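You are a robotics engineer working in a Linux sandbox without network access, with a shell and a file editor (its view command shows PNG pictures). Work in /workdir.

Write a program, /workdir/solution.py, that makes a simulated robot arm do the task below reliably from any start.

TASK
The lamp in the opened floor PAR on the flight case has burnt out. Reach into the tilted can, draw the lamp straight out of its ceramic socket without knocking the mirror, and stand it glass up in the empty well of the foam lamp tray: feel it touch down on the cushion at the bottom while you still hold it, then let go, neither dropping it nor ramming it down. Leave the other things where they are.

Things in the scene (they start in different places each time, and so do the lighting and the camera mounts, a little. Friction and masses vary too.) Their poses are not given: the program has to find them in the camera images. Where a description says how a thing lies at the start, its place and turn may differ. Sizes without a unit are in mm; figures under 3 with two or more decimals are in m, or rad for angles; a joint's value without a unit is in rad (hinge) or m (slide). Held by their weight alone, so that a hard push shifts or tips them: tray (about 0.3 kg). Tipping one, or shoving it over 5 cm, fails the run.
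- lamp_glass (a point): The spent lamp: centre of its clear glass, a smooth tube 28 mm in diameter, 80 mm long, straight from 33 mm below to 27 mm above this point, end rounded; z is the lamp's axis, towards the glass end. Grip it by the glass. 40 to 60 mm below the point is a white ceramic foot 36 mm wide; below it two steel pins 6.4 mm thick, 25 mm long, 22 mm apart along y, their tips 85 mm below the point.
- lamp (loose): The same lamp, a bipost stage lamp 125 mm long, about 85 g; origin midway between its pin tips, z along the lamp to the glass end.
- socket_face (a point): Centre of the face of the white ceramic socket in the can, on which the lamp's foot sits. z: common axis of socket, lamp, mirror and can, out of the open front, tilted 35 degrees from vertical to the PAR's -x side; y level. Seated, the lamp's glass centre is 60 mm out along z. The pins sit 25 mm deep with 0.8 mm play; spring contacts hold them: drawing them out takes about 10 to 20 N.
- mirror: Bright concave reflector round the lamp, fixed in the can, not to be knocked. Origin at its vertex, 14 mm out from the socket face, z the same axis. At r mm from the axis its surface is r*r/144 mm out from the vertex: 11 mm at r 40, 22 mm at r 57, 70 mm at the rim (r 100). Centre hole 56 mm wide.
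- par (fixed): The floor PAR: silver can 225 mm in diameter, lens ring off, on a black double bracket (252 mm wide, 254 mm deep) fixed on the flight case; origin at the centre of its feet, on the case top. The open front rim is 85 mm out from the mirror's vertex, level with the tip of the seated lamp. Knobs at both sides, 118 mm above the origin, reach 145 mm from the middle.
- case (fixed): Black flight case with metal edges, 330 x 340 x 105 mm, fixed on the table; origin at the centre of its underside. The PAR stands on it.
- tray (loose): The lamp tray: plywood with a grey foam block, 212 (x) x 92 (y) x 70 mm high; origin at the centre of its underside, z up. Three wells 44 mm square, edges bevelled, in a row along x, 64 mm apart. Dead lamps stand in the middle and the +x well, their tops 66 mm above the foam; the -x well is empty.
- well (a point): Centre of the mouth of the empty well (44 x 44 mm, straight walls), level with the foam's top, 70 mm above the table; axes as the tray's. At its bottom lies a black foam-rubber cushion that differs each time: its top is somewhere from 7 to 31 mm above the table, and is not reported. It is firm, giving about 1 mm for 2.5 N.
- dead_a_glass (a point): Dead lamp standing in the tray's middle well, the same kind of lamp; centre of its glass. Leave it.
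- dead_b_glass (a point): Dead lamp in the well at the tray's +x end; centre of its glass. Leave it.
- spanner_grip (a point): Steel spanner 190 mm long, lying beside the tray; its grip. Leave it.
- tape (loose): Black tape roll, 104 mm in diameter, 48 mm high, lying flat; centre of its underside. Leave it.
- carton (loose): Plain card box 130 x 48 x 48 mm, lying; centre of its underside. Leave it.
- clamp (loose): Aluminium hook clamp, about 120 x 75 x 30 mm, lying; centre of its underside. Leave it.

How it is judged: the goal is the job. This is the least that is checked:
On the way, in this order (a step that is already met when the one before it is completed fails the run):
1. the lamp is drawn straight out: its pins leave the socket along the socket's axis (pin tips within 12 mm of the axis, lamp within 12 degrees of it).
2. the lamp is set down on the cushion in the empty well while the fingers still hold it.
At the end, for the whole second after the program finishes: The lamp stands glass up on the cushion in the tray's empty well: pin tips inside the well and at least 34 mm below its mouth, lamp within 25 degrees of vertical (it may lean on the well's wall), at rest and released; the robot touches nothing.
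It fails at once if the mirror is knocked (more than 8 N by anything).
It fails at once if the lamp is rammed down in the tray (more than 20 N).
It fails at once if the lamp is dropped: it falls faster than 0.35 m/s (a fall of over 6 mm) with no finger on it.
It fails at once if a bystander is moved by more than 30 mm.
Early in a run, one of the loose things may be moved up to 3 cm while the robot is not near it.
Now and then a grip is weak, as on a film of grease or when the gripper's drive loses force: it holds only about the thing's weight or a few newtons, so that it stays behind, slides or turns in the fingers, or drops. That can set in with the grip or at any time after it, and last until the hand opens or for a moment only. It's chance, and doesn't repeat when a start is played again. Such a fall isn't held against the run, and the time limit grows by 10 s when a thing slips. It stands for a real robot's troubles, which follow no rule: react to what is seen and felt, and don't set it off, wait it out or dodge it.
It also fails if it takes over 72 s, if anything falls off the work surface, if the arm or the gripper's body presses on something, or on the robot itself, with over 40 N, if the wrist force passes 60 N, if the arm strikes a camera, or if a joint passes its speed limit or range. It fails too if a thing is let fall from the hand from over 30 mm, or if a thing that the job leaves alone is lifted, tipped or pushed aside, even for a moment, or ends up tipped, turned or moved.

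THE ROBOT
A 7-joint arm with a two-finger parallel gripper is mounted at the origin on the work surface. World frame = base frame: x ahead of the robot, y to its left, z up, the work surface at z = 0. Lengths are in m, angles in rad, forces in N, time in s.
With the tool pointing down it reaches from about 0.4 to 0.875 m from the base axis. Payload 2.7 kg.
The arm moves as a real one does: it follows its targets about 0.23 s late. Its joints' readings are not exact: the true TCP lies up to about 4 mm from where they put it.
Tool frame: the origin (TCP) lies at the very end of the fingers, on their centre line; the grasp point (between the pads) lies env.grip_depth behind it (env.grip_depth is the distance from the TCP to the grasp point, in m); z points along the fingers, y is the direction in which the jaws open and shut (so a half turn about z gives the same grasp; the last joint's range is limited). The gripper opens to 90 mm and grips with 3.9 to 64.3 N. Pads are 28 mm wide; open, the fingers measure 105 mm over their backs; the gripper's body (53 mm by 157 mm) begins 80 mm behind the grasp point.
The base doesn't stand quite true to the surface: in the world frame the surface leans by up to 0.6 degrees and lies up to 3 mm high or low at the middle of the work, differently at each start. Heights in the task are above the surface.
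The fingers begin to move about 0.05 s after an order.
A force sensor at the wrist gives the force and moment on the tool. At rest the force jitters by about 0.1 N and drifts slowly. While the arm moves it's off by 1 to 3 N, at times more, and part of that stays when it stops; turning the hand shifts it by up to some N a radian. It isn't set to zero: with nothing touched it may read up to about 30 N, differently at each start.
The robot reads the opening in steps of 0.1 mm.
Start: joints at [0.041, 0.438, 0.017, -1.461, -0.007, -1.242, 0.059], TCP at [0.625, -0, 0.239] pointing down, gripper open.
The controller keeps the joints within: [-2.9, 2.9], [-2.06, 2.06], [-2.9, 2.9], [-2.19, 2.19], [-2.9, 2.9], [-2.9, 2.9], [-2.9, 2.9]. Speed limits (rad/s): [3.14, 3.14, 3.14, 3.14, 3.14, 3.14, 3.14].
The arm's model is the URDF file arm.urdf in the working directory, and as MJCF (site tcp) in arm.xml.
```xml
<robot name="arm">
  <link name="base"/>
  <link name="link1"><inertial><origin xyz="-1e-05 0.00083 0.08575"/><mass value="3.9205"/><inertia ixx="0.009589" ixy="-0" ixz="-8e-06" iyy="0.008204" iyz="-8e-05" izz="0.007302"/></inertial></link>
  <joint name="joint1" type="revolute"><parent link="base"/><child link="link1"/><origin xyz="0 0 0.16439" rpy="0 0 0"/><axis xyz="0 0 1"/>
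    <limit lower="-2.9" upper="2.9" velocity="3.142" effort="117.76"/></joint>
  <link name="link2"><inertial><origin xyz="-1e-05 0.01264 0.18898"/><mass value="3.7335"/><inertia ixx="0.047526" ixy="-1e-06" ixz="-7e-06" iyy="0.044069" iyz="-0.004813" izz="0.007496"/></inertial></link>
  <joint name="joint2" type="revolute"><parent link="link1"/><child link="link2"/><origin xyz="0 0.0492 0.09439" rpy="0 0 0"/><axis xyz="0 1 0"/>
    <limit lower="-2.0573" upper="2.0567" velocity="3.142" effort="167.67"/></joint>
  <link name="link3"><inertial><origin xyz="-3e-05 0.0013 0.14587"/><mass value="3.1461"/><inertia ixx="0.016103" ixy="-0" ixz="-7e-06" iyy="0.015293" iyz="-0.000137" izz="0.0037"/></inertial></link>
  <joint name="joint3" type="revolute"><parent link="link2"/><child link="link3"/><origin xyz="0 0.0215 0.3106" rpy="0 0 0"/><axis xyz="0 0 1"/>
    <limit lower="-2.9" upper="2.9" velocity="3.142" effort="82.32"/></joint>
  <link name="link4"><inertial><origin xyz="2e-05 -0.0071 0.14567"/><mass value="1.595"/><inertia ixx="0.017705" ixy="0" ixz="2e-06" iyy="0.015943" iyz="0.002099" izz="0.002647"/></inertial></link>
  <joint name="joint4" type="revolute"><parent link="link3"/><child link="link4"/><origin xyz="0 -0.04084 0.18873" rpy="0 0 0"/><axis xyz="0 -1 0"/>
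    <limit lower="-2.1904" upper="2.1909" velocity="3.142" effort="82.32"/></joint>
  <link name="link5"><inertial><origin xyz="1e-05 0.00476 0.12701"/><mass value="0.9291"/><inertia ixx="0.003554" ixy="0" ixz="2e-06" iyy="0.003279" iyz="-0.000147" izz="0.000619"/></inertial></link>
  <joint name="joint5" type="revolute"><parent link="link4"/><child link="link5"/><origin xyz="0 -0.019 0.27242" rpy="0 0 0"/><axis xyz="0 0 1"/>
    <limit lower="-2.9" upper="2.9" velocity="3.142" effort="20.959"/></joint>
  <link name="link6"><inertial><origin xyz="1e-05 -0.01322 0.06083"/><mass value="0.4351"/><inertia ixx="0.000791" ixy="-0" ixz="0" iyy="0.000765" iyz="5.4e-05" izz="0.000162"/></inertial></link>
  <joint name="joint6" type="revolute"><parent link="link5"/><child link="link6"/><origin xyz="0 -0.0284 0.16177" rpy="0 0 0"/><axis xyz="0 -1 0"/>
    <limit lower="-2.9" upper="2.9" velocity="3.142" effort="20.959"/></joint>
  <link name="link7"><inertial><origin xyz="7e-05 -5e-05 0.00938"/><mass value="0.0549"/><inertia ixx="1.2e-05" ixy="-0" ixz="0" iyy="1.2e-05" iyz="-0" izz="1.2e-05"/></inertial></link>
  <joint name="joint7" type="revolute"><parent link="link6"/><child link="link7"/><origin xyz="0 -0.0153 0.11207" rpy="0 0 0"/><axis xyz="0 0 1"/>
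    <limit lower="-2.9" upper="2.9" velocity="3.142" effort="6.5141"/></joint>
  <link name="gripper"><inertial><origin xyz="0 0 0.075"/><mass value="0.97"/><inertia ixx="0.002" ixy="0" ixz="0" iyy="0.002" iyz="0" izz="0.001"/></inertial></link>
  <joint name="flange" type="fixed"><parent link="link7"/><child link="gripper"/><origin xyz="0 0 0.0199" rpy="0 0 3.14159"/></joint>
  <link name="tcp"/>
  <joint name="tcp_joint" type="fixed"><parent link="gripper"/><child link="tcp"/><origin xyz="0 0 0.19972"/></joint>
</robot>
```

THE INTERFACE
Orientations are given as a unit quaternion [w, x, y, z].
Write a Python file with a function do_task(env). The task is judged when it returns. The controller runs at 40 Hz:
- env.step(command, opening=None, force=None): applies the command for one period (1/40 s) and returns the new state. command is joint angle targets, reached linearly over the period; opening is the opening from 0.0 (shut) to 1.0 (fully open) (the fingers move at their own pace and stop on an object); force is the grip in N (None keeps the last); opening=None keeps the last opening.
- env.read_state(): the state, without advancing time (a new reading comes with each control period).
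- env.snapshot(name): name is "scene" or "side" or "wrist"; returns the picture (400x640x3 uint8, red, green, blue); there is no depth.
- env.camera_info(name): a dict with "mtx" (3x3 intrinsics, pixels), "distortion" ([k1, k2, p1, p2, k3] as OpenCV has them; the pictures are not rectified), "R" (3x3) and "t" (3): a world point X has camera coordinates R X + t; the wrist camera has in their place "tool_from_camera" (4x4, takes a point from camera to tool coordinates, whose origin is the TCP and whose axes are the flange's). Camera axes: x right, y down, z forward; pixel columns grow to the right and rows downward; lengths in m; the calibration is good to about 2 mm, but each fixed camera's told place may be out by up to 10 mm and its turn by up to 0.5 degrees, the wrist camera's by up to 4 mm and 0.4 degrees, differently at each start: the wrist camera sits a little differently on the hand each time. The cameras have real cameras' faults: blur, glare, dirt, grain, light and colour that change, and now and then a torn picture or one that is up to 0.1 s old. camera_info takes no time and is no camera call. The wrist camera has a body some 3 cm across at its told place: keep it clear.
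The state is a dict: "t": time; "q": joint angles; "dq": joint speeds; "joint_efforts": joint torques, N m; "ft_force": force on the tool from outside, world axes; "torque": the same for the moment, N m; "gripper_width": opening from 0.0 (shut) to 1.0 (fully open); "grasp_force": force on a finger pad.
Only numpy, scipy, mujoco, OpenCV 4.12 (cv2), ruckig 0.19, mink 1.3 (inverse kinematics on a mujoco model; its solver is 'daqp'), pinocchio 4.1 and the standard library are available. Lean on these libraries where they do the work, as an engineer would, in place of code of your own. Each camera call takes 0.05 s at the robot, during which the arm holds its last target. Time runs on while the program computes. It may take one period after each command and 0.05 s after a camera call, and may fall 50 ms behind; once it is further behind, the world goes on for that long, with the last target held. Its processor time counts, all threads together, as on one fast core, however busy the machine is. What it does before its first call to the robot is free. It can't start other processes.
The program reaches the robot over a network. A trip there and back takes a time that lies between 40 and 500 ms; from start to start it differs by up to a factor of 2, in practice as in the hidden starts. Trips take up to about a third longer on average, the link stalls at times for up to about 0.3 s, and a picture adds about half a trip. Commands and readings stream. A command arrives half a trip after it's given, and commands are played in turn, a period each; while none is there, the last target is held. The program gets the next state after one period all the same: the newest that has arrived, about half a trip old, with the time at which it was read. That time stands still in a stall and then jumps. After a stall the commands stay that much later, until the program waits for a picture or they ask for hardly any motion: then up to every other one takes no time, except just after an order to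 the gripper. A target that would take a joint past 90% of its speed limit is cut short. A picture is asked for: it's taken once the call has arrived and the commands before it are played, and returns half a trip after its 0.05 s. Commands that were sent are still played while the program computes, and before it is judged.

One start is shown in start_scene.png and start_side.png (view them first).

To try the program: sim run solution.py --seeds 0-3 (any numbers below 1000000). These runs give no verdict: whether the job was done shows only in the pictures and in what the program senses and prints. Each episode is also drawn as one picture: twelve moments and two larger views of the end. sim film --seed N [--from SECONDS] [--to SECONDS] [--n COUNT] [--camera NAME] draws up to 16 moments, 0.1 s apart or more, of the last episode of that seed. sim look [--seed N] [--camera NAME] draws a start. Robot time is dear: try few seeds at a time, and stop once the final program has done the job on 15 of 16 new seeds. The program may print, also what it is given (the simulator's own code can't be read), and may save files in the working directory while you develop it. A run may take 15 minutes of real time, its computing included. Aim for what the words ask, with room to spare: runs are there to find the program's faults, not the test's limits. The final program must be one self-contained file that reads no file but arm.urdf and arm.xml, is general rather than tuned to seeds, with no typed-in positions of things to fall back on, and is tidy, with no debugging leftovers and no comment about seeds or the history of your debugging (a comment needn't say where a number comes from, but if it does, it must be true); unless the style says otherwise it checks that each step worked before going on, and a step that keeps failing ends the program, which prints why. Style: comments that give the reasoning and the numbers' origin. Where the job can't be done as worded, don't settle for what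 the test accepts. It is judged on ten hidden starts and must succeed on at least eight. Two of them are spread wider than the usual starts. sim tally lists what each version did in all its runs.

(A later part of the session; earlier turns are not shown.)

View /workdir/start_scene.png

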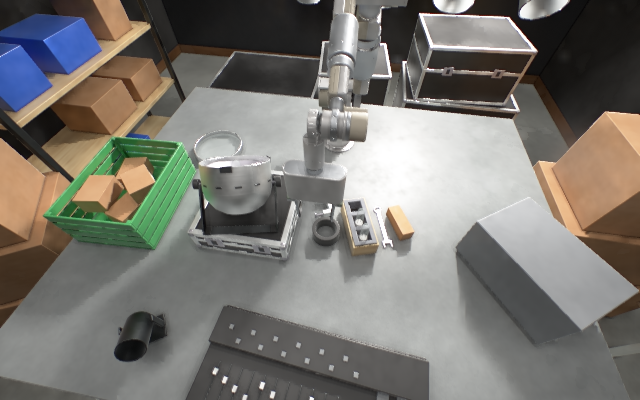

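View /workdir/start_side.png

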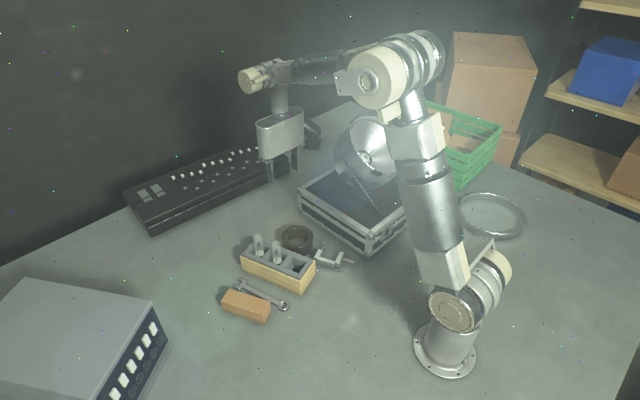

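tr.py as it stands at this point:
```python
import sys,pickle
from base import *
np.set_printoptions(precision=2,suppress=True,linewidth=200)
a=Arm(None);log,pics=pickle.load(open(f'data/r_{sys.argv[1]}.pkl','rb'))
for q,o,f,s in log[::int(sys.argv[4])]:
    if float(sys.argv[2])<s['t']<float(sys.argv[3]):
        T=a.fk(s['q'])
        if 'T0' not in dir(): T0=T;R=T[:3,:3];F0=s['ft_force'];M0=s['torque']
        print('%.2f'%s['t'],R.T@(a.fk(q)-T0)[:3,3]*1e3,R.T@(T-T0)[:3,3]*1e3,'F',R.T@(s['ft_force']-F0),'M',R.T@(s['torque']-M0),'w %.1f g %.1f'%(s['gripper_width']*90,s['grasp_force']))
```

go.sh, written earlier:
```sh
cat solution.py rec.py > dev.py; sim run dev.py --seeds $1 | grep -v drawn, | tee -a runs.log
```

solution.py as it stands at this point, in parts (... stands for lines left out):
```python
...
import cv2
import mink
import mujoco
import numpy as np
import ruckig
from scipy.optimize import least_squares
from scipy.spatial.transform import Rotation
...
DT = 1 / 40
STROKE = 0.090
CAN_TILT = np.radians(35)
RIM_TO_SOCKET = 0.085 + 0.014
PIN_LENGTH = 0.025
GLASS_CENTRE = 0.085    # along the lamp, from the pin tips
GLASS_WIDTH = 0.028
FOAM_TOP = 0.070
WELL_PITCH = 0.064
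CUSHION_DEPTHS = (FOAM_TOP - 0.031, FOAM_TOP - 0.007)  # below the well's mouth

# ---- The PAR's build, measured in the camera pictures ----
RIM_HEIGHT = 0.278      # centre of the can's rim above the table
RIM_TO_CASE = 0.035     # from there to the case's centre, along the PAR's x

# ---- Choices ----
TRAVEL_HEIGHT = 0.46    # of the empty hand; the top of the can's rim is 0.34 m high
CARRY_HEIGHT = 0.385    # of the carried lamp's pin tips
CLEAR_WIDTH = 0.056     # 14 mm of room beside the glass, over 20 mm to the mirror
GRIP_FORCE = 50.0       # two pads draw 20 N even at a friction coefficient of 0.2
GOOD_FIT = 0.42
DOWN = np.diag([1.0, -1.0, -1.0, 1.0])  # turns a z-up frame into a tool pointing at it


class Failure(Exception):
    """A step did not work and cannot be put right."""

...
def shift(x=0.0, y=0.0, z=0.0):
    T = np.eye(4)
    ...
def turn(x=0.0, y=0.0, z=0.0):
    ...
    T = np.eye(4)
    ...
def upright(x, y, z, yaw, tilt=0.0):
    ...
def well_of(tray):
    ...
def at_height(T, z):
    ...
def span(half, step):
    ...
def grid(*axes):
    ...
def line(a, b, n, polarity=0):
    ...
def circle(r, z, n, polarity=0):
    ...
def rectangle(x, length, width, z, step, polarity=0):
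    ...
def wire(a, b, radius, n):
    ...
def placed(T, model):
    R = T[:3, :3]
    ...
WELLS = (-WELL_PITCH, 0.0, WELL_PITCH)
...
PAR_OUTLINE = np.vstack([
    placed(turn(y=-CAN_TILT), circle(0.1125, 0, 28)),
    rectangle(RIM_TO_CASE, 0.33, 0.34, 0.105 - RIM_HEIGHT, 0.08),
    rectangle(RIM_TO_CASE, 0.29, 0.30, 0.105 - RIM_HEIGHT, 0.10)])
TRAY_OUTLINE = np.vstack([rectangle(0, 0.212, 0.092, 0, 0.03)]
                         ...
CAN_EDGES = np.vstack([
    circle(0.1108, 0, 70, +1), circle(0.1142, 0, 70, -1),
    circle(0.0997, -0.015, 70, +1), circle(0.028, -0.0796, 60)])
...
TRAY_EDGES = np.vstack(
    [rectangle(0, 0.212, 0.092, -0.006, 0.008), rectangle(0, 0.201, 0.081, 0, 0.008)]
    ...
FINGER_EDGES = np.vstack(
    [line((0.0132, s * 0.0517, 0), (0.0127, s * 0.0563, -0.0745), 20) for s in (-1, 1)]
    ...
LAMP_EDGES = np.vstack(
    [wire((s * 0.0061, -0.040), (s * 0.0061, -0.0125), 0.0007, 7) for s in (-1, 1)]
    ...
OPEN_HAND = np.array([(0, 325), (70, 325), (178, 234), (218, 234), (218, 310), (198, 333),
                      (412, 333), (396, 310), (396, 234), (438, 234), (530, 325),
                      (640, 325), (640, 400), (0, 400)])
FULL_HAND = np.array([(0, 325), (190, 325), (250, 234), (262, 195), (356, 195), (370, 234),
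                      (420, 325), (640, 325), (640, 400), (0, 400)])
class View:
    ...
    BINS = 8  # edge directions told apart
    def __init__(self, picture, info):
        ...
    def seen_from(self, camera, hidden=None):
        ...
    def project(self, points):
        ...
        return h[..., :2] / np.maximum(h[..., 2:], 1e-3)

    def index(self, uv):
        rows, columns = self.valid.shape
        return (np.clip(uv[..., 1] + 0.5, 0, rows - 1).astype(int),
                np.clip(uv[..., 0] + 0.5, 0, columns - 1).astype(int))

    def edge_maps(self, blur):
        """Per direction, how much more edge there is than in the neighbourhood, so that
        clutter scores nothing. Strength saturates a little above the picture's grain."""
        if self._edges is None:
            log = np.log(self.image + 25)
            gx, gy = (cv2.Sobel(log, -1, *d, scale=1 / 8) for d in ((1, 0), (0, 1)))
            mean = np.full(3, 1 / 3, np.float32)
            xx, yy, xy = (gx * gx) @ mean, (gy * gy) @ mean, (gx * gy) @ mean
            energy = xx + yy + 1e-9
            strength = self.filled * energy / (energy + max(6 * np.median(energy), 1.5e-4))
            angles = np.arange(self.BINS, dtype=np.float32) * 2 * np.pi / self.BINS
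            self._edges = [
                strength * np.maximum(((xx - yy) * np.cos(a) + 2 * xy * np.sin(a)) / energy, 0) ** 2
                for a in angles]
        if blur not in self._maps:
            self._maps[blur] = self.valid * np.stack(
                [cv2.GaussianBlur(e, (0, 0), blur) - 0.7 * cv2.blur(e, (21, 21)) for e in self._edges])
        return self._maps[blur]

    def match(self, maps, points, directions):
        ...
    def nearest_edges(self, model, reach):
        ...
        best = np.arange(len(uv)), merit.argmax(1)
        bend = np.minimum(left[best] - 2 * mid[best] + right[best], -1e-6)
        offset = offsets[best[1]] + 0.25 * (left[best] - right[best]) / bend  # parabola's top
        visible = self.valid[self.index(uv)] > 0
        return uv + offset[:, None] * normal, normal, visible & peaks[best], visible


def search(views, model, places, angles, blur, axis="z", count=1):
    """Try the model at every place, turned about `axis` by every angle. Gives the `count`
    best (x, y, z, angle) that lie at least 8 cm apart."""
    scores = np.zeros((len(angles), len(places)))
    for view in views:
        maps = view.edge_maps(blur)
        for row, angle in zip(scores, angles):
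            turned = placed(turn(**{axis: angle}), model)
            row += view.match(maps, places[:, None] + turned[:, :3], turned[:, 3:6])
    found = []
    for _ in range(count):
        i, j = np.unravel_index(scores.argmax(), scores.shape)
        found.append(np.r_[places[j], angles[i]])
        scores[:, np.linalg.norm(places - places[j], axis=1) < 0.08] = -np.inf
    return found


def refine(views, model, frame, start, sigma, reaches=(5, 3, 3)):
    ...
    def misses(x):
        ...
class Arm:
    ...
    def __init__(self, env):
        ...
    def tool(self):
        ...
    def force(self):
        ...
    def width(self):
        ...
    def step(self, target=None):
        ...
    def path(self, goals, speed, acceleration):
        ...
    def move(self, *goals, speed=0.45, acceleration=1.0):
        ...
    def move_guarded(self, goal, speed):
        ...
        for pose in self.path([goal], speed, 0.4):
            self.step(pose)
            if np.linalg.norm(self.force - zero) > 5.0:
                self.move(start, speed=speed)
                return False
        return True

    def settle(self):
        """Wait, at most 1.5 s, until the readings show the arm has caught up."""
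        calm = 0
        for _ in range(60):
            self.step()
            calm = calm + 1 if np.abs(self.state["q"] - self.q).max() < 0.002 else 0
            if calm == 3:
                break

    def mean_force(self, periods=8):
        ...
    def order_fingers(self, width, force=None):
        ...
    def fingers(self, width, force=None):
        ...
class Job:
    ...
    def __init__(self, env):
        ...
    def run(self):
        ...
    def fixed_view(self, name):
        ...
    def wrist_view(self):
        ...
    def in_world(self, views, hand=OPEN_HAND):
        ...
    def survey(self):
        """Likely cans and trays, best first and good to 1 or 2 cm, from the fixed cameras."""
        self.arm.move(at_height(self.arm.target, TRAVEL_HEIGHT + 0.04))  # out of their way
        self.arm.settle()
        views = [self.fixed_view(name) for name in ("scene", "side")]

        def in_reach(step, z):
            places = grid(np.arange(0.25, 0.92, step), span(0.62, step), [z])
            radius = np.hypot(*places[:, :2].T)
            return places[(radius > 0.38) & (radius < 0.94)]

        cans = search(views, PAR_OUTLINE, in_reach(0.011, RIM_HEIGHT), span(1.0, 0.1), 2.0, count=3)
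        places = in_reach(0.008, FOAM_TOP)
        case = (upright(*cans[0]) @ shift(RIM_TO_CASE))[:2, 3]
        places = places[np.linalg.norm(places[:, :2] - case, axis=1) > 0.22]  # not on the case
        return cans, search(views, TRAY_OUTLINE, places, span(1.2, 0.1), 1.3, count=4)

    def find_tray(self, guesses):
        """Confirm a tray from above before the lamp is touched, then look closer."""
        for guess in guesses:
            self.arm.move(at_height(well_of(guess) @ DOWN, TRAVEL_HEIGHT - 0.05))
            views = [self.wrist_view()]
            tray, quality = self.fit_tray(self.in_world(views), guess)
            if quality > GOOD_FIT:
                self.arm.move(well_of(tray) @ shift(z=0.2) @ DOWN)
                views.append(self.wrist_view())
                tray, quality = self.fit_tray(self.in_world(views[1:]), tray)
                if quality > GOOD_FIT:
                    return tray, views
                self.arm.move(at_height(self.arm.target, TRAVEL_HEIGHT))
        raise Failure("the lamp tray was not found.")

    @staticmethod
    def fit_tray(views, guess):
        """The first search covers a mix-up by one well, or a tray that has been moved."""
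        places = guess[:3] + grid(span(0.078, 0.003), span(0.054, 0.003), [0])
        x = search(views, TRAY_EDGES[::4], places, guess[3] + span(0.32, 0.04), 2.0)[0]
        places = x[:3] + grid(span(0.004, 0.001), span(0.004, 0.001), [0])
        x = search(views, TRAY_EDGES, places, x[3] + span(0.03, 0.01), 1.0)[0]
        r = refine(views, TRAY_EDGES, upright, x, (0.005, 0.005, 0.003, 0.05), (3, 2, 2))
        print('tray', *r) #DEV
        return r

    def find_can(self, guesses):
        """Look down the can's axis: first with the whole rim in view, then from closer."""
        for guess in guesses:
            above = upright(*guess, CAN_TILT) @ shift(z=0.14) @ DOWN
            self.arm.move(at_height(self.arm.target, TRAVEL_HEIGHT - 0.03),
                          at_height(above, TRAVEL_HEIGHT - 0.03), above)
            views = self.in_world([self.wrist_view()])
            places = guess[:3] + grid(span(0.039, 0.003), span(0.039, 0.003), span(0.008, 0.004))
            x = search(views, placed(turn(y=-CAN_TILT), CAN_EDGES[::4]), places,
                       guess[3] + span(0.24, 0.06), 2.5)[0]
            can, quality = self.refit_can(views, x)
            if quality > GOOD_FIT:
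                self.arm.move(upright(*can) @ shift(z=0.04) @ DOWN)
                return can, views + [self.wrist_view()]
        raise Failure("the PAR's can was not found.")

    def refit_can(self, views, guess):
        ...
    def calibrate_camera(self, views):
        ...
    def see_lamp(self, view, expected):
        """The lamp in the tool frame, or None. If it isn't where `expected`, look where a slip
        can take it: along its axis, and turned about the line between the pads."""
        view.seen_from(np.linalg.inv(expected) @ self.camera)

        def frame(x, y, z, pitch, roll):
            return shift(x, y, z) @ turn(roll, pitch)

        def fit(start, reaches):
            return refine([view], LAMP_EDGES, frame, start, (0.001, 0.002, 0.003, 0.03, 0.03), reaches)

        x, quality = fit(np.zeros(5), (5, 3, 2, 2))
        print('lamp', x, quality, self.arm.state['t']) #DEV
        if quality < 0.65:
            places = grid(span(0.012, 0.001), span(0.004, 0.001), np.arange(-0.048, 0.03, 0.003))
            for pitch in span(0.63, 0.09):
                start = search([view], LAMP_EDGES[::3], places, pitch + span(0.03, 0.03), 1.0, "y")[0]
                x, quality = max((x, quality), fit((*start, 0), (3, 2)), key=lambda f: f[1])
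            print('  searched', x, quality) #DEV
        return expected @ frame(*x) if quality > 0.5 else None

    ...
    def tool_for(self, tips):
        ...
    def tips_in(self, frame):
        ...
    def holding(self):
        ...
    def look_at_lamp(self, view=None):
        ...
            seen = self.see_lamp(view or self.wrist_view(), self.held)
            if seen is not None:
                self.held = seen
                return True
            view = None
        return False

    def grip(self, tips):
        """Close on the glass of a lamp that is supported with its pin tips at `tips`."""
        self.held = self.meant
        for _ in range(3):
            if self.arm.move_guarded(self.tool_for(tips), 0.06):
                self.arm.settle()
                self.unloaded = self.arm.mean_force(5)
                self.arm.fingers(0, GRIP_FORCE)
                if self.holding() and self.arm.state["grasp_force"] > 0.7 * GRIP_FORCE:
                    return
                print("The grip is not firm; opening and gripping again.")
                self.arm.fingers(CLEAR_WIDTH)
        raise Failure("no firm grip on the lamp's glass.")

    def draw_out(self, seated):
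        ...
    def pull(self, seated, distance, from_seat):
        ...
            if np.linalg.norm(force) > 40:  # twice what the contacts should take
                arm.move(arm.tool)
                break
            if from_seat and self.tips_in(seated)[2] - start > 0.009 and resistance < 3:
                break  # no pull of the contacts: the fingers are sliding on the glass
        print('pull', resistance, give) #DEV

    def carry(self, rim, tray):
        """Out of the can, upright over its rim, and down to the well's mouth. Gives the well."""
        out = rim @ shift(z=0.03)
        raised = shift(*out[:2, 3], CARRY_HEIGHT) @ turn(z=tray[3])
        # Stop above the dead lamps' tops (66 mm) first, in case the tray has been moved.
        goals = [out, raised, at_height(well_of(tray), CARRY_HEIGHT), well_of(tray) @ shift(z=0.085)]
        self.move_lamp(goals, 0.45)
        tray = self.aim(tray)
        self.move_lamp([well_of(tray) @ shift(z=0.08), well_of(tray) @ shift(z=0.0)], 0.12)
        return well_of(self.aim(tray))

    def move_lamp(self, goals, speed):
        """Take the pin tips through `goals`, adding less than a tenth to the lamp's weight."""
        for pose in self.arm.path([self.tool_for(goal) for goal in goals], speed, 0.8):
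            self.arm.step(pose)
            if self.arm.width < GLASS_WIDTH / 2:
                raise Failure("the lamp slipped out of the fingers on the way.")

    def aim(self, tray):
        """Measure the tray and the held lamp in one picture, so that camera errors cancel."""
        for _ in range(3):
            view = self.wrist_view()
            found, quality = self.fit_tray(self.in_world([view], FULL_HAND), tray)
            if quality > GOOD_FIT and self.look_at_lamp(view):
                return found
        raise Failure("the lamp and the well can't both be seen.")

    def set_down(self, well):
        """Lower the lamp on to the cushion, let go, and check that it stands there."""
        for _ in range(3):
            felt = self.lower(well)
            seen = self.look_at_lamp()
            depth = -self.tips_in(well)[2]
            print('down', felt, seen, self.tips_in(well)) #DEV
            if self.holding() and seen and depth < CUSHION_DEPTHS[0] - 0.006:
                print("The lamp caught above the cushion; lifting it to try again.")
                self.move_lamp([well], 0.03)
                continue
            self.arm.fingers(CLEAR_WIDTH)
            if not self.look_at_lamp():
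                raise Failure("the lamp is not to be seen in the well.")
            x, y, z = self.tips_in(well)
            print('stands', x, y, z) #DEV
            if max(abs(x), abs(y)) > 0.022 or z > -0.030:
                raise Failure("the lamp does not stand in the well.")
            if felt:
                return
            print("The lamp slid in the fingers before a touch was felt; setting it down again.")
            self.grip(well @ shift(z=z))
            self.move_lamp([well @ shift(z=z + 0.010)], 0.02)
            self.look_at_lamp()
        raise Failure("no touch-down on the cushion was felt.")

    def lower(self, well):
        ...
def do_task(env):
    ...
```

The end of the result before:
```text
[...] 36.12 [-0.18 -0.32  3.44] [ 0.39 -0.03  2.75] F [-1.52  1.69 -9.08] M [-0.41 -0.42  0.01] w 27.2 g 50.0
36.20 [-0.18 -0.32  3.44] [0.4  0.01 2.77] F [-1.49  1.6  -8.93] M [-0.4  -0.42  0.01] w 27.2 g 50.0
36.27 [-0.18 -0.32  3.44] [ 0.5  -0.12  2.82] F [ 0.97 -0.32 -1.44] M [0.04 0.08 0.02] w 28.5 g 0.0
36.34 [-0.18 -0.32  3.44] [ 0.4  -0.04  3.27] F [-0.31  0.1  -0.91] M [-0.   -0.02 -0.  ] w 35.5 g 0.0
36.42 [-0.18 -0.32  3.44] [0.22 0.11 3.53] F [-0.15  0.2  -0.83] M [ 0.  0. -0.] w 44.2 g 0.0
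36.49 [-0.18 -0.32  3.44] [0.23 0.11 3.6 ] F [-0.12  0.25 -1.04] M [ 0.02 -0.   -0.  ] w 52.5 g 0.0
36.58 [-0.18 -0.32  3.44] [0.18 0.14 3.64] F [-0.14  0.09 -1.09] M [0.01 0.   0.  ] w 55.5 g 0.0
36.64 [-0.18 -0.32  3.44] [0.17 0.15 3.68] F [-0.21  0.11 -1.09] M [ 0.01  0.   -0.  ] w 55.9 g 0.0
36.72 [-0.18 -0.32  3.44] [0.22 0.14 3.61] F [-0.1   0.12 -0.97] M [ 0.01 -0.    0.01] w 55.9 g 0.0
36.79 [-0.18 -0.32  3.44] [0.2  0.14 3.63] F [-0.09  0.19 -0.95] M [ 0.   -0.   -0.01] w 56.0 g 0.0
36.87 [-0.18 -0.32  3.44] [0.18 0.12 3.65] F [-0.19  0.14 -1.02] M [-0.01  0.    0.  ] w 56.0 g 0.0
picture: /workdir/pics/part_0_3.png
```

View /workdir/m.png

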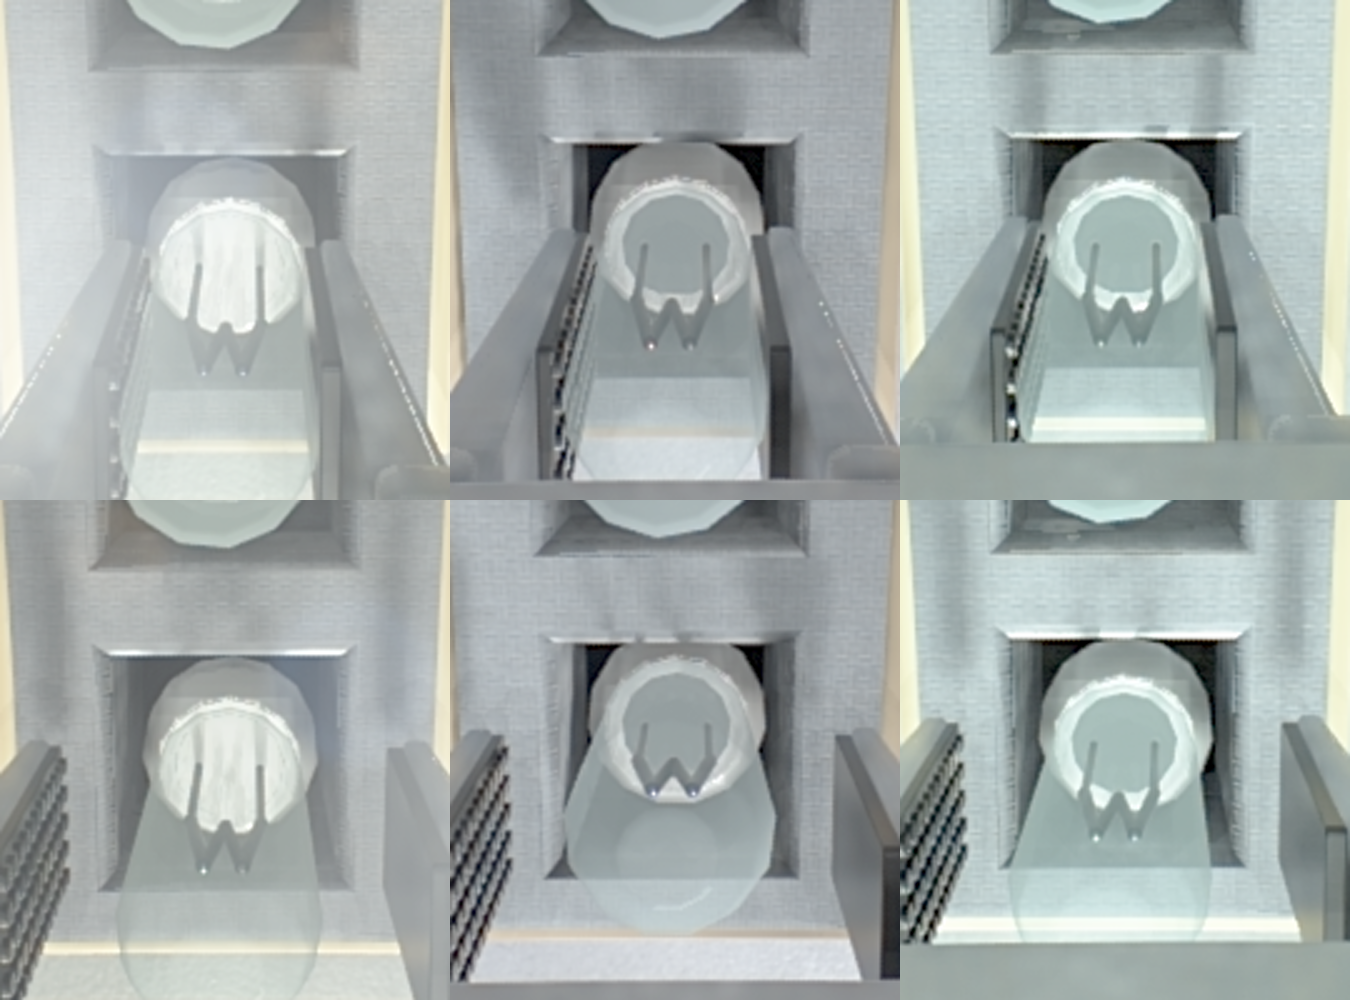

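```bash
cd /workdir; python3 tr.py 131653 16.4 22 6; sh go.sh 6-9 | grep -v '^    tray\|^    can'
```

```text
16.52 [ 0.11 -0.09  0.46] [0. 0. 0.] F [0. 0. 0.] M [0. 0. 0.] w 56.0 g 0.0
16.68 [ 0.11 -0.09  0.46] [ 0.09 -0.06  0.24] F [-0.16 -0.06 -0.22] M [ 0.01  0.01 -0.02] w 56.0 g 0.0
16.79 [ 0.11 -0.09  0.46] [ 0.11 -0.05  0.32] F [-0.05 -0.06 -0.07] M [-0.   -0.01 -0.02] w 56.0 g 0.0
16.98 [ 0.11 -0.09  0.46] [ 0.05 -0.09  0.41] F [-0.07 -0.03 -0.07] M [-0.01 -0.   -0.01] w 41.0 g 0.0
17.12 [ 0.11 -0.09  0.46] [ 0.32 -0.92  0.34] F [-1.41 -2.64 -7.9 ] M [ 0.52 -0.24  0.03] w 27.2 g 50.0
17.27 [ 0.1  -0.13  0.46] [ 0.38 -0.95  0.32] F [-1.25 -2.71 -7.39] M [ 0.57 -0.22  0.01] w 27.2 g 50.0
17.43 [ 0.01 -0.32 -0.24] [ 0.32 -0.94  0.35] F [-1.33 -2.67 -7.4 ] M [ 0.58 -0.23  0.01] w 27.2 g 50.0
17.57 [-0.08 -0.52 -2.35] [ 0.34 -0.92  0.35] F [-1.21 -2.78 -7.35] M [ 0.58 -0.22  0.02] w 27.2 g 50.0
17.73 [-0.16 -0.71 -4.6 ] [ 0.34 -0.97  0.33] F [-1.2  -2.75 -7.42] M [ 0.59 -0.23  0.  ] w 27.2 g 50.0
17.88 [-0.24 -0.91 -6.85] [ 0.36 -0.93  0.33] F [-1.1  -2.69 -7.26] M [ 0.58 -0.22  0.02] w 27.2 g 50.0
18.02 [-0.32 -1.13 -9.1 ] [ 0.3  -0.81  0.31] F [-0.27 -4.28 -3.9 ] M [ 0.99 -0.03  0.02] w 27.2 g 50.0
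18.17 [ -0.34  -1.59 -11.35] [ 0.4  -0.32 -0.48] F [-0.8  -8.45  7.8 ] M [ 2.24 -0.24 -0.  ] w 27.2 g 50.0
18.32 [ -0.41  -2.27 -13.6 ] [ 0.51 -0.26 -2.43] F [-0.8  -9.51  7.73] M [ 2.47 -0.26 -0.01] w 27.2 g 50.0
18.48 [ -0.49  -2.99 -15.85] [ 0.53 -0.21 -4.43] F [-1.16 -9.91  7.99] M [ 2.56 -0.25 -0.01] w 27.2 g 50.0
18.62 [ -0.56  -3.71 -18.1 ] [ 0.39 -0.24 -6.59] F [-0.4  -9.05  7.54] M [ 2.46 -0.06 -0.  ] w 27.2 g 50.0
18.77 [ -0.56  -4.37 -20.35] [ 0.2  -0.29 -8.75] F [ 0.35 -9.09  7.51] M [ 2.35  0.13 -0.01] w 27.2 g 50.0
18.93 [ -0.51  -5.   -22.6 ] [ -0.05  -0.4  -10.87] F [ 0.92 -8.27  7.4 ] M [ 2.24  0.36 -0.02] w 27.2 g 50.0
18.97 [ -0.41  -5.62 -24.85] [ -0.15  -0.41 -11.46] F [ 1.24 -8.41  7.32] M [ 2.23  0.43 -0.01] w 27.2 g 50.0
19.23 [ -0.3   -6.22 -27.1 ] [ -0.58  -0.72 -15.03] F [ 2.15 -7.62  5.46] M [ 2.16  0.64 -0.01] w 27.2 g 50.0
19.38 [ -0.14  -6.74 -29.35] [ -0.65  -0.57 -16.7 ] F [ 2.69 -6.52  2.21] M [ 1.75  0.76 -0.01] w 27.2 g 50.0
19.52 [  0.06  -7.23 -31.55] [ -0.75  -0.6  -18.31] F [ 2.72 -6.57  2.46] M [ 1.85  0.85 -0.02] w 27.2 g 50.0
19.68 [  0.23  -7.7  -32.52] [ -0.57  -0.62 -20.33] F [ 2.   -6.25  2.17] M [ 1.81  0.67 -0.02] w 27.2 g 50.0
19.82 [  0.28  -7.86 -32.54] [ -0.53  -0.6  -22.41] F [ 2.07 -5.75  2.09] M [ 1.67  0.61 -0.01] w 27.2 g 50.0
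19.98 [  0.28  -7.86 -32.54] [ -0.74  -0.39 -24.44] F [ 1.47 -2.68 -0.1 ] M [ 0.34  0.17 -0.02] w 27.2 g 50.0
20.12 [  0.28  -7.86 -32.54] [ -2.28   1.45 -26.19] F [-0.92  0.61  1.03] M [-0.04 -0.13 -0.01] w 27.2 g 50.0
20.27 [  0.28  -7.86 -32.54] [ -0.69  -3.75 -29.69] F [-0.66 -0.41  0.81] M [ 0.03 -0.11 -0.  ] w 27.2 g 50.0
20.64 [  0.28  -7.86 -32.54] [  0.18  -7.58 -32.4 ] F [-0.72 -0.1   0.78] M [ 0.01 -0.14 -0.01] w 27.2 g 50.0
20.79 [  0.29  -7.63 -36.12] [  0.23  -7.8  -32.52] F [-0.77 -0.19  0.81] M [ 0.02 -0.15 -0.02] w 27.2 g 50.0
20.94 [  0.36  -6.39 -55.58] [  0.14  -7.81 -32.76] F [-0.84  0.07  0.9 ] M [ 0.02 -0.13 -0.01] w 27.2 g 50.0
21.09 [  0.48  -4.12 -91.04] [ -0.14  -6.99 -37.49] F [-0.56 -0.44  1.38] M [ 0.   -0.12 -0.  ] w 27.2 g 50.0
21.24 [   1.09   -1.83 -127.15] [ -0.14  -6.03 -54.78] F [-1.67 -1.36  1.21] M [ 0.   -0.13 -0.02] w 27.2 g 50.0
21.39 [   7.97   -0.54 -151.23] [  0.85  -4.43 -85.78] F [-0.87 -0.26  1.3 ] M [-0.   -0.15 -0.02] w 27.2 g 50.0
21.54 [  24.28   -0.26 -164.77] [   2.21   -2.4  -119.32] F [-1.81  0.17  0.63] M [ 0.02 -0.16 -0.01] w 27.2 g 50.0
21.69 [  48.11   -0.22 -178.8 ] [   7.51   -1.79 -145.56] F [-2.03 -0.09  0.66] M [ 0.06 -0.2  -0.02] w 27.2 g 50.0
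21.84 [  69.96    0.03 -191.7 ] [  22.13   -3.69 -167.37] F [-0.74  0.89  1.34] M [ 0.03 -0.07 -0.01] w 27.2 g 50.0
21.99 [  82.11    8.84 -199.84] [  43.61   -4.07 -182.46] F [-0.03  0.56  1.41] M [0.03 0.14 0.  ] w 27.2 g 50.0
seed 6: ran (38.18 s, 3.52 s of it while the program computed)
  peaks (forces smoothed over 0.04 s; joint_speed as a share of its limit): {'wrist_N': 14.63, 'joint_speed': 0.46}
  printed:
    cal [ 0.0001  0.0017 -0.0026] 0.823170731707317
    pull 8.851456728992817 [ 0.0011  0.0063 -0.0002]
    lamp [-0.0008 -0.0001  0.003   0.006  -0.0041] 0.8938053097345132 20.5083
    drawn 0.03599591741030961
    lamp [-0.0001  0.     -0.0002 -0.0012 -0.    ] 0.8938053097345132 25.2
    lamp [-0.     -0.     -0.     -0.0006  0.0016] 0.9203539823008849 27.0333
    touch 0.04458848257836041 4.230508101433324
    lamp [-0.      0.      0.0002  0.0002  0.0001] 0.8584070796460177 34.175
    down True True [ 0.0002  0.0001 -0.0436]
    lamp [ 0.0004 -0.0002 -0.0016  0.0049 -0.0014] 0.8584070796460177 35.1417
    stands -0.00024338656594196018 -0.0003246056750893943 -0.045426587957989054
    Done: the lamp stands on the cushion in the well.
    data/r_92304.pkl
seed 7: ran (39.07 s, 3.47 s of it while the program computed)
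  peaks (forces smoothed over 0.04 s; joint_speed as a share of its limit): {'wrist_N': 12.85, 'joint_speed': 0.44}
  printed:
    cal [ 0.0001 -0.0005 -0.0009] 0.8628048780487805
    pull 8.001912689567801 [-0.0001 -0.0049 -0.0003]
    lamp [ 0.0004  0.0001 -0.0011 -0.0057 -0.0011] 0.9557522123893806 20.7
    drawn 0.03173619903086333
    lamp [ 0.0002 -0.      0.0002  0.0005 -0.0014] 0.911504424778761 25.05
    lamp [ 0.0001 -0.      0.0004  0.0016  0.0003] 0.911504424778761 26.9333
    touch 0.04859051878673366 4.159707967994266
    lamp [0.0002 0.     0.0002 0.0058 0.0004] 0.9026548672566371 35.0
    down True True [-0.0003  0.0006 -0.0477]
    lamp [-0.      0.0001  0.0012  0.0001  0.0018] 0.8672566371681416 36.0417
    stands -0.0005099950093802009 0.0006979342833760373 -0.04670319409196906
    Done: the lamp stands on the cushion in the well.
    data/r_114219.pkl
seed 8: ran (40.39 s, 3.49 s of it while the program computed)
  peaks (forces smoothed over 0.04 s; joint_speed as a share of its limit): {'wrist_N': 15.23, 'joint_speed': 0.44}
  printed:
    cal [-0.0007 -0.0007 -0.0007] 0.8414634146341463
    pull 8.331967967392563 [0.0017 0.0096 0.0008]
    lamp [-0.0006 -0.      0.0025  0.0041 -0.0036] 0.911504424778761 21.1333
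    drawn 0.03535736316221649
    lamp [-0.      0.     -0.0001  0.0006 -0.0001] 0.8761061946902655 25.9167
    lamp [ 0.      0.      0.0001 -0.0005  0.0008] 0.9026548672566371 27.8833
    touch 0.04855744291124494 4.355406170284022
    lamp [ 0.      0.      0.0001 -0.0001  0.0002] 0.8849557522123894 35.9833
    down True True [ 0.0001 -0.0002 -0.0476]
    lamp [-0.      0.0004 -0.      0.0045 -0.009 ] 0.8938053097345132 37.0833
    stands -0.00027976529480283857 -0.00015275765097622464 -0.047820062754648125
    Done: the lamp stands on the cushion in the well.
    data/r_128044.pkl
seed 9: ran (39.15 s, 3.47 s of it while the program computed)
  peaks (forces smoothed over 0.04 s; joint_speed as a share of its limit): {'wrist_N': 6.37, 'joint_speed': 0.45}
  printed:
    cal [ 0.0006  0.0022 -0.0012] 0.9420731707317073
    pull 6.644292639894317 [-0.0008  0.0001 -0.0006]
    lamp [ 0.     -0.      0.0004 -0.0074  0.0026] 0.9026548672566371 19.7
    drawn 0.03317892292198797
    lamp [-0.     -0.     -0.0003  0.0024  0.0017] 0.911504424778761 24.25
    lamp [-0.     -0.      0.0001 -0.0005 -0.0009] 0.9026548672566371 26.1
    touch 0.051696083739213174 6.6299255359030465
    lamp [ 0.      0.     -0.0002 -0.0014 -0.0013] 0.8584070796460177 34.875
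    down True True [ 0.0005  0.0005 -0.0507]
    lamp [-0.0006  0.0006  0.0022 -0.0033 -0.0072] 0.8761061946902655 35.8417
    stands -0.0001737253959157518 0.0004461600535811853 -0.049389103193389475
    Done: the lamp stands on the cushion in the well.
    data/r_106296.pkl
4 run
```

```bash
cd /workdir; cat > t10.py <<'E'
from solution import *
import pickle,base
A=base.Arm(None)
rows=[]
def wall(v,tray):
    W=well_of(tray);y,z=np.meshgrid(-span(.026,.0002),-np.arange(-.005,.075,.0002))
    X=np.stack([0*y-.022,y,z],-1)@W[:3,:3].T+W[:3,3]
    im=cv2.remap(v.image.mean(2),v.project(X).astype(np.float32),None,cv2.INTER_CUBIC)
    lo,hi=np.percentile(im[120:,50:-50],[1,99]);im=cv2.cvtColor(((im-lo)/(hi-lo)*200+20).clip(0,255).astype(np.uint8),cv2.COLOR_GRAY2BGR)
    for d in range(0,75,10): im[25+d*5,:40]=(0,0,255);cv2.putText(im,str(d),(0,22+d*5),0,.4,(0,0,255))
    return im
for n in (111203,78732,131653,126233):
    d,p,y,pt,yt=pickle.load(open(f'data/c_{n}.pkl','rb'));r=[]
    for i in (6,7):
        v=View(d[i][1],d[i][2]).seen_from(d[i][3]@d[i][2]['tool_from_camera'],OPEN_HAND)
        r.append(wall(v,Job.fit_tray([v],np.r_[pt,yt])[0]))
    rows.append(np.vstack(r))
cv2.imwrite('m.png',np.hstack(rows))
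E
python3 t10.py
```

View /workdir/m.png

```text
tray [0.67023988 0.22127737 0.07197511 0.05560273] 0.6200873362445415
tray [0.67147378 0.22238137 0.07146373 0.05940226] 0.6038647342995169
tray [ 0.63533612  0.20582679  0.0677321  -0.06404491] 0.7027027027027027
tray [ 0.63573689  0.20665672  0.06821662 -0.0619164 ] 0.6869565217391305
tray [ 0.51077953 -0.34416027  0.06641305 -0.3159363 ] 0.6589147286821705
tray [ 0.51172991 -0.34319209  0.06589724 -0.31374234] 0.7018348623853211
tray [ 0.56016739  0.21985032  0.06861849 -0.23810264] 0.6058091286307054
tray [ 0.56026874  0.22085484  0.0681152  -0.23538787] 0.6244343891402715
```

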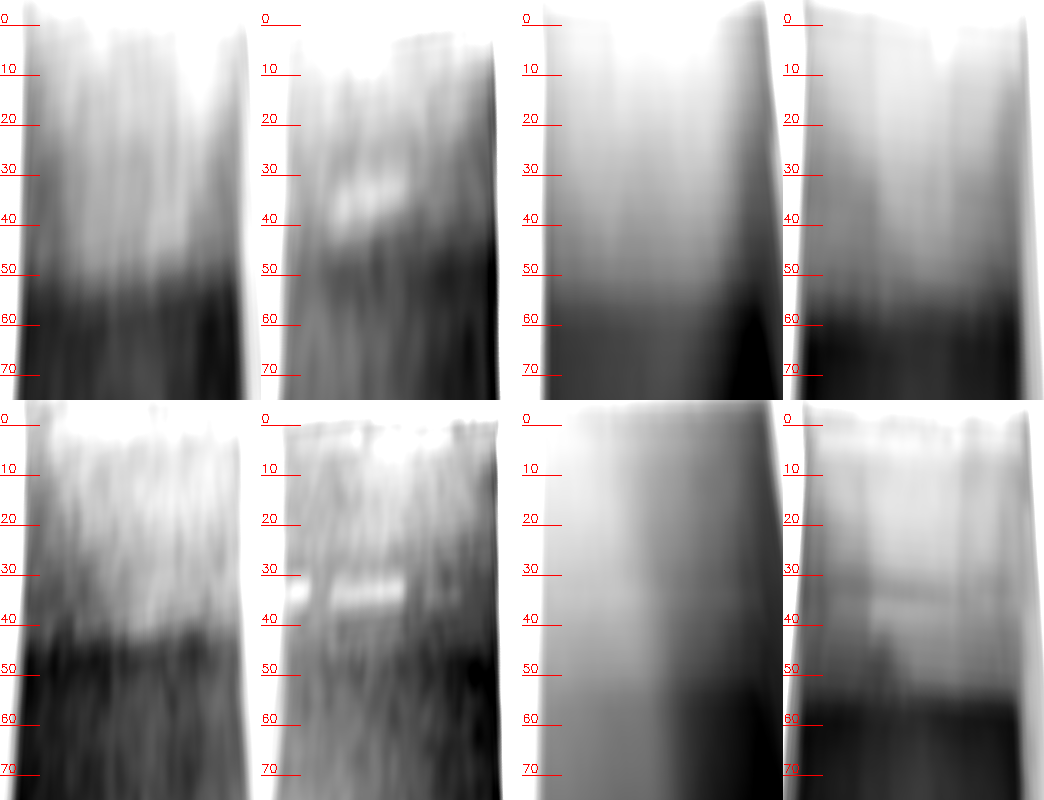

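```bash
cd /workdir; python3 - <<'E'
s=open('solution.py').read()
a=s.index('    def grip(self');b=s.index('    def carry(self')
s=s[:a]+'''    def reach_for(self, tips):
        """Bring the open fingers round the glass of a lamp whose pin tips are at `tips`."""
        self.held = self.meant
        if not any(self.arm.move_guarded(self.tool_for(tips), 0.06) for _ in range(2)):
            raise Failure("the fingers meet something on the way to the lamp.")

    def grip(self):
        """Close on the glass of a supported lamp; gives the force reading from before."""
        for _ in range(3):
            unloaded = self.arm.mean_force(5)
            self.arm.fingers(0, GRIP_FORCE)
            if self.holding() and self.arm.state["grasp_force"] > 0.7 * GRIP_FORCE:
                return unloaded
            print("The grip is not firm; opening and gripping again.")
            self.arm.fingers(CLEAR_WIDTH)
        raise Failure("no firm grip on the lamp's glass.")

    def line_up(self, tips):
        """Centre the open fingers on the lamp in its socket, arriving from 10 mm too deep.

        When a joint reverses, its friction holds it back by some 6 mrad, and the arm strays
        sideways by several mm. Reversing before the grip keeps that load off the pins. The
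        fingertips stay 14 mm from the mirror."""
        self.reach_for(tips @ shift(z=-0.010))
        self.held = self.meant @ shift(z=0.010)
        if not self.look_at_lamp():
            raise Failure("there is no lamp between the fingers.")
        self.arm.move(self.arm.target @ shift(y=self.held[1, 3], z=-0.010), speed=0.04)
        self.held = self.meant
        self.arm.settle(0.0004)

    def draw_out(self, seated):
        """Pull until the camera shows the pins free. `seated` is their tips' frame."""
        self.arm.order_fingers(CLEAR_WIDTH)
        self.arm.move(self.tool_for(seated @ shift(z=0.065)))  # fingertips 13 mm from the glass
        drawn = 0.0
        for _ in range(4):
            if not self.holding():
                self.line_up(seated @ shift(z=drawn))
                unloaded = self.grip()
            self.pull(seated, drawn, unloaded)
            seen = self.look_at_lamp()
            drawn = max(self.tips_in(seated)[2], 0.0) if seen else 0.0
            print('drawn', drawn) #DEV
            if drawn > PIN_LENGTH + 0.002 and self.holding():
                return
            # Pins that are nearly out might not keep the lamp if the hand opened: pull on.
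            if drawn < 0.6 * PIN_LENGTH:
                print("The lamp stayed in its socket; gripping again.")
                self.arm.fingers(CLEAR_WIDTH)
        raise Failure("the lamp does not come out of its socket.")

    def pull(self, seated, drawn, unloaded):
        """Move out along the socket's axis until pins that are `drawn` out should be 8 mm clear."""
        arm, axis = self.arm, seated[:3, 2]
        goal = shift(*(PIN_LENGTH + 0.008 - drawn) * axis) @ arm.target
        resistance = 0.0
        side = 0 #DEV
        for pose in arm.path([goal], 0.02, 0.1):
            arm.step(pose)
            force = arm.force - unloaded
            resistance = max(resistance, -force @ axis)
            side = max(side, np.linalg.norm(np.cross(force, axis))) #DEV
            if np.linalg.norm(force) > 35:  # well over what the contacts should take
                arm.move(arm.tool)
                break
            if drawn < 0.004 and self.tips_in(seated)[2] > drawn + 0.006 and resistance < 3:
                break  # no pull of the contacts: the fingers are sliding on the glass
        print('pull', resistance, side) #DEV

'''+s[b:]
s=s.replace('def settle(self):','def settle(self, tolerance=0.002):').replace('.max() < 0.002 else 0','.max() < tolerance else 0')
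s=s.replace('''            places = grid(span(0.012, 0.001), span(0.004''','''            if not self.holding():  # let go on its two pins, it may have leant on a wall
                for lean in span(0.2, 0.04):
                    leaning = fit((GLASS_CENTRE * lean, 0, 0, lean, 0), (3, 2, 2))
                    x, quality = max((x, quality), leaning, key=lambda f: f[1])
                print('  leant', x, quality) #DEV
        if quality < 0.65:
            places = grid(span(0.012, 0.001), span(0.004''')
open('solution.py','w').write(s)
E
cat > inj.py <<'E'

def _probe(self,well):
    arm=self.arm
    for dx,dy,yaw in ((0,0,0),(.002,.002,.7),(-.002,-.002,-.7)):
        w=well@shift(dx,dy)@turn(z=yaw)
        if yaw: self.move_lamp([well@shift(z=-.040)],.02); self.move_lamp([w@shift(z=-.038)],.08); arm.settle(.0005)
        self.lower(w); print('PROBE',dx,dy,yaw,self.tips_in(well))
    self.move_lamp([well@turn(z=yaw)@shift(z=-.040)],.02);self.move_lamp([well@shift(z=-.038)],.08); arm.settle(.0005)
    _sd(self,well)
    L=arm.tool@self.held
    arm.fingers(.04)
    for pitch,slide in ((0,.012),(0,.028),(-.15,.005),(-.35,.01),(-.55,.015),(.12,.02)):
        arm.move(L@shift(z=slide)@turn(y=pitch)@np.linalg.inv(self.meant),speed=.1)
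        v=self.wrist_view(); true=np.linalg.inv(v.tool)@L
        _p.dump((true,self.camera),open('data/true_%d.pkl'%(len(self.env.pics)-1),'wb'))
_sd=Job.set_down; Job.set_down=_probe
E
cat solution.py rec.py inj.py > devi.py; sim run devi.py --seeds 2; cp data/r_131653.pkl data/turned.pkl
```

```text
seed 2: stopped at 72.00 s: out of time (72.0 s, 3.62 s of it while the program computed)
  peaks (forces smoothed over 0.04 s; joint_speed as a share of its limit): {'wrist_N': 7.13, 'joint_speed': 0.47}
  printed:
    tray [ 0.5096 -0.3458  0.0684 -0.3179] 0.6993006993006993
    tray [ 0.5104 -0.3442  0.0655 -0.3161] 0.6375
    can [ 0.5765  0.2139  0.2803 -0.1205  0.6156] 0.7453703703703703 12.45
    cal [-0.0024  0.0011  0.0011] 0.8475609756097561
    can [ 0.5778  0.2143  0.282  -0.0947  0.6161] 0.6005025125628141 14.2167
    lamp [-0.      0.0019 -0.0002  0.0152  0.0038] 0.7787610619469026 17.1667
    pull 7.688821749982741 3.30857023948406
    lamp [-0.0007 -0.0002  0.0024 -0.0005 -0.0059] 0.8230088495575221 21.725
    drawn 0.03531335039175018
    tray [ 0.5136 -0.3435  0.0656 -0.3155] 0.6511627906976745
    lamp [-0.      0.      0.     -0.0001 -0.0027] 0.8849557522123894 26.4833
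    tray [ 0.4526 -0.3226  0.0668 -0.3149] 0.6641221374045801
    lamp [ 0.      0.      0.0002 -0.0012 -0.0007] 0.9292035398230089 28.3333
    PROBE 0 0 0 [-0.0001 -0.0001 -0.0688]
    PROBE 0.002 0.002 0.7 [ 0.0021  0.0021 -0.0685]
    data/r_131653.pkl
seed 2 drawn, picture: /workdir/pics/film_22_2.png
1 run
```

```bash
cd /workdir; python3 - <<'E'
s=open('solution.py').read()
a=s.index('    def find_tray(self');b=s.index('    def find_can(self')
s=s[:a]+'''    def find_tray(self, guesses):
        """Confirm a tray from above before the lamp is touched, then look closer."""
        for guess in guesses:
            self.arm.move(at_height(well_of(guess) @ DOWN, TRAVEL_HEIGHT))
            far = self.wrist_view()
            tray = self.fit_tray(far, guess, 0.08)  # the guess may be out by a whole well
            if tray is not None:
                self.arm.move(well_of(tray) @ shift(z=0.22) @ DOWN)
                near = self.wrist_view()
                tray = self.fit_tray(near, tray, TRAY_MOVES)
                if tray is not None:
                    return tray, [far, near]
                self.arm.move(at_height(self.arm.target, TRAVEL_HEIGHT))
        raise Failure("the lamp tray was not found.")

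    def fit_tray(self, view, guess, radius, hand=OPEN_HAND):
        """The tray within `radius` of `guess`, or None. The row of wells also fits when shifted
        by one, so a search that could slip so far must end on a dark well beside a white foot."""
        views = self.in_world([view], hand)
        offsets = grid(span(radius, 0.003), span(radius, 0.003), [0])
        places = guess[:3] + offsets[np.linalg.norm(offsets, axis=1) <= radius]
        yaws = guess[3] + span(min(0.32, 10 * radius), 0.04)
        for x in search(views, TRAY_EDGES[::4], places, yaws, 2.0, count=2, apart=0.04):
            close = x[:3] + grid(span(0.004, 0.001), span(0.004, 0.001), [0])
            x = search(views, TRAY_EDGES, close, x[3] + span(0.03, 0.01), 1.0)[0]
            x, quality = refine(views, TRAY_EDGES, upright, x, (0.005, 0.005, 0.003, 0.05), (3, 2, 2))
            empty, foot = (view.brightness(well_of(x) @ shift(along, 0, -0.014), 0.008)
                           for along in (0, WELL_PITCH))
            print('tray', x, quality, empty, foot) #DEV
            if quality > GOOD_FIT and (radius < WELL_PITCH / 2 or foot > 1.15 * empty):
                return x
        return None

'''+s[b:]
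s=s.replace('axis="z", count=1):','axis="z", count=1, apart=0.08):').replace('that lie at least 8 cm apart.','that lie `apart` from each other.').replace('axis=1) < 0.08] = -np.inf','axis=1) < apart] = -np.inf').replace('''    for _ in range(count):
        i, j''','''    while len(found) < count and scores.max() > -np.inf:
        i, j''')
s=s.replace('''    def edge_maps(self''','''    def brightness(self, frame, half):
        """The median grey level of a square round the origin of `frame`."""
        points = grid(span(half, half / 3), span(half, half / 3), [0], [1]) @ frame[:3].T
        return np.median(self.image[self.index(self.project(points))])

    def edge_maps(self''')
a=s.index('    def carry(self');b=s.index('    def move_lamp(self')
s=s[:a]+'''    def carry(self, rim, tray):
        """Out of the can, upright over its rim, and down to the well's mouth. Gives the well."""
        out = rim @ shift(z=0.03)
        raised = shift(*out[:2, 3], CARRY_HEIGHT) @ turn(z=tray[3])
        # The tray may have been moved: look again from above the dead lamps' tops (66 mm),
        # and from a little short of the well, where the lamp doesn't hide it.
        lookout = well_of(tray) @ shift(-0.035, 0, 0.12)
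        self.move_lamp([out, raised, at_height(lookout, CARRY_HEIGHT), lookout], 0.45)
        tray = self.aim(tray, TRAY_MOVES)
        self.move_lamp([well_of(tray) @ shift(z=0.085), well_of(tray)], 0.15)
        return well_of(self.aim(tray, 0.006))

'''+s[b:]
s=s.replace('def aim(self, tray):','def aim(self, tray, radius):').replace('''            found, quality = self.fit_tray(self.in_world([view], FULL_HAND), tray)
            if quality > GOOD_FIT and self''','''            found = self.fit_tray(view, tray, radius, FULL_HAND)
            if found is not None and self''')
s=s.replace('''            self.grip(well @ shift(z=z))
''','''            self.reach_for(well @ shift(z=z))
            self.grip()
''')
s=s.replace('TRAVEL_HEIGHT = 0.46 ','TRAVEL_HEIGHT = 0.43 ').replace('TRAVEL_HEIGHT - 0.03','TRAVEL_HEIGHT').replace('TRAVEL_HEIGHT + 0.04','TRAVEL_HEIGHT + 0.07')
s=s.replace('GOOD_FIT = 0.42','TRAY_MOVES = 0.039      # 3 cm as told, and the error of two measurements\nGOOD_FIT = 0.42')
open('solution.py','w').write(s)
i=open('inj.py').read()
i=i.replace("((0,0,0),(.002,.002,.7),(-.002,-.002,-.7))","((0,0,0),(.002,.002,.7))")
open('inj.py','w').write(i)
E
cat solution.py rec.py inj.py > devi.py; sim run devi.py --seeds 2; cp data/r_131653.pkl data/turned.pkl
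```

```text
seed 2: ran (69.92 s, 3.02 s of it while the program computed)
  peaks (forces smoothed over 0.04 s; joint_speed as a share of its limit): {'wrist_N': 9.26, 'joint_speed': 0.47}
  printed:
    tray [ 0.5095 -0.346   0.068  -0.3177] 0.6993006993006993 95.65158 224.18361
    tray [ 0.5108 -0.3445  0.0659 -0.3164] 0.688 83.73789 194.56142
    can [ 0.5765  0.2139  0.2803 -0.1188  0.6154] 0.75 12.05
    cal [-0.0023  0.0011  0.0011] 0.850609756097561
    can [ 0.5778  0.2142  0.282  -0.0939  0.6158] 0.5979899497487438 13.8
    lamp [-0.0001  0.002   0.0001  0.0125  0.0006] 0.7964601769911505 16.6583
    pull 7.5185519695400425 2.62659246503607
    lamp [-0.0007 -0.0002  0.0024 -0.0009 -0.0059] 0.8141592920353983 21.3417
    drawn 0.0353517536158193
    tray [ 0.5135 -0.3444  0.0659 -0.3161] 0.6923076923076923 58.42756 208.78993
    lamp [-0.      0.      0.0001  0.0029 -0.0022] 0.911504424778761 26.0
    tray [ 0.5132 -0.3423  0.0666 -0.3149] 0.7152777777777778 156.51694 158.62999
    lamp [ 0.      0.      0.0002 -0.0035 -0.0011] 0.9203539823008849 27.9667
    touch 0.0514302627605755 9.08608885562342
    PROBE 0 0 0 [ 0.0001 -0.0007 -0.0499]
    touch 0.05147504125557629 9.837671463231061
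    PROBE 0.002 0.002 0.7 [ 0.0023  0.0021 -0.0498]
    touch 0.05114035549832212 8.08433588886896
    lamp [-0.      0.      0.0002  0.0022  0.0002] 0.8495575221238938 54.7583
    down True True [ 0.0001 -0.     -0.0497]
    lamp [ 0.0002  0.     -0.0005  0.0006 -0.0004] 0.8761061946902655 55.7917
    stands -2.155709329664936e-05 1.994318967127859e-05 -0.051015078656904966
    Done: the lamp stands on the cushion in the well.
    data/r_131653.pkl
seed 2 drawn, picture: /workdir/pics/film_23_2.png
1 run
```

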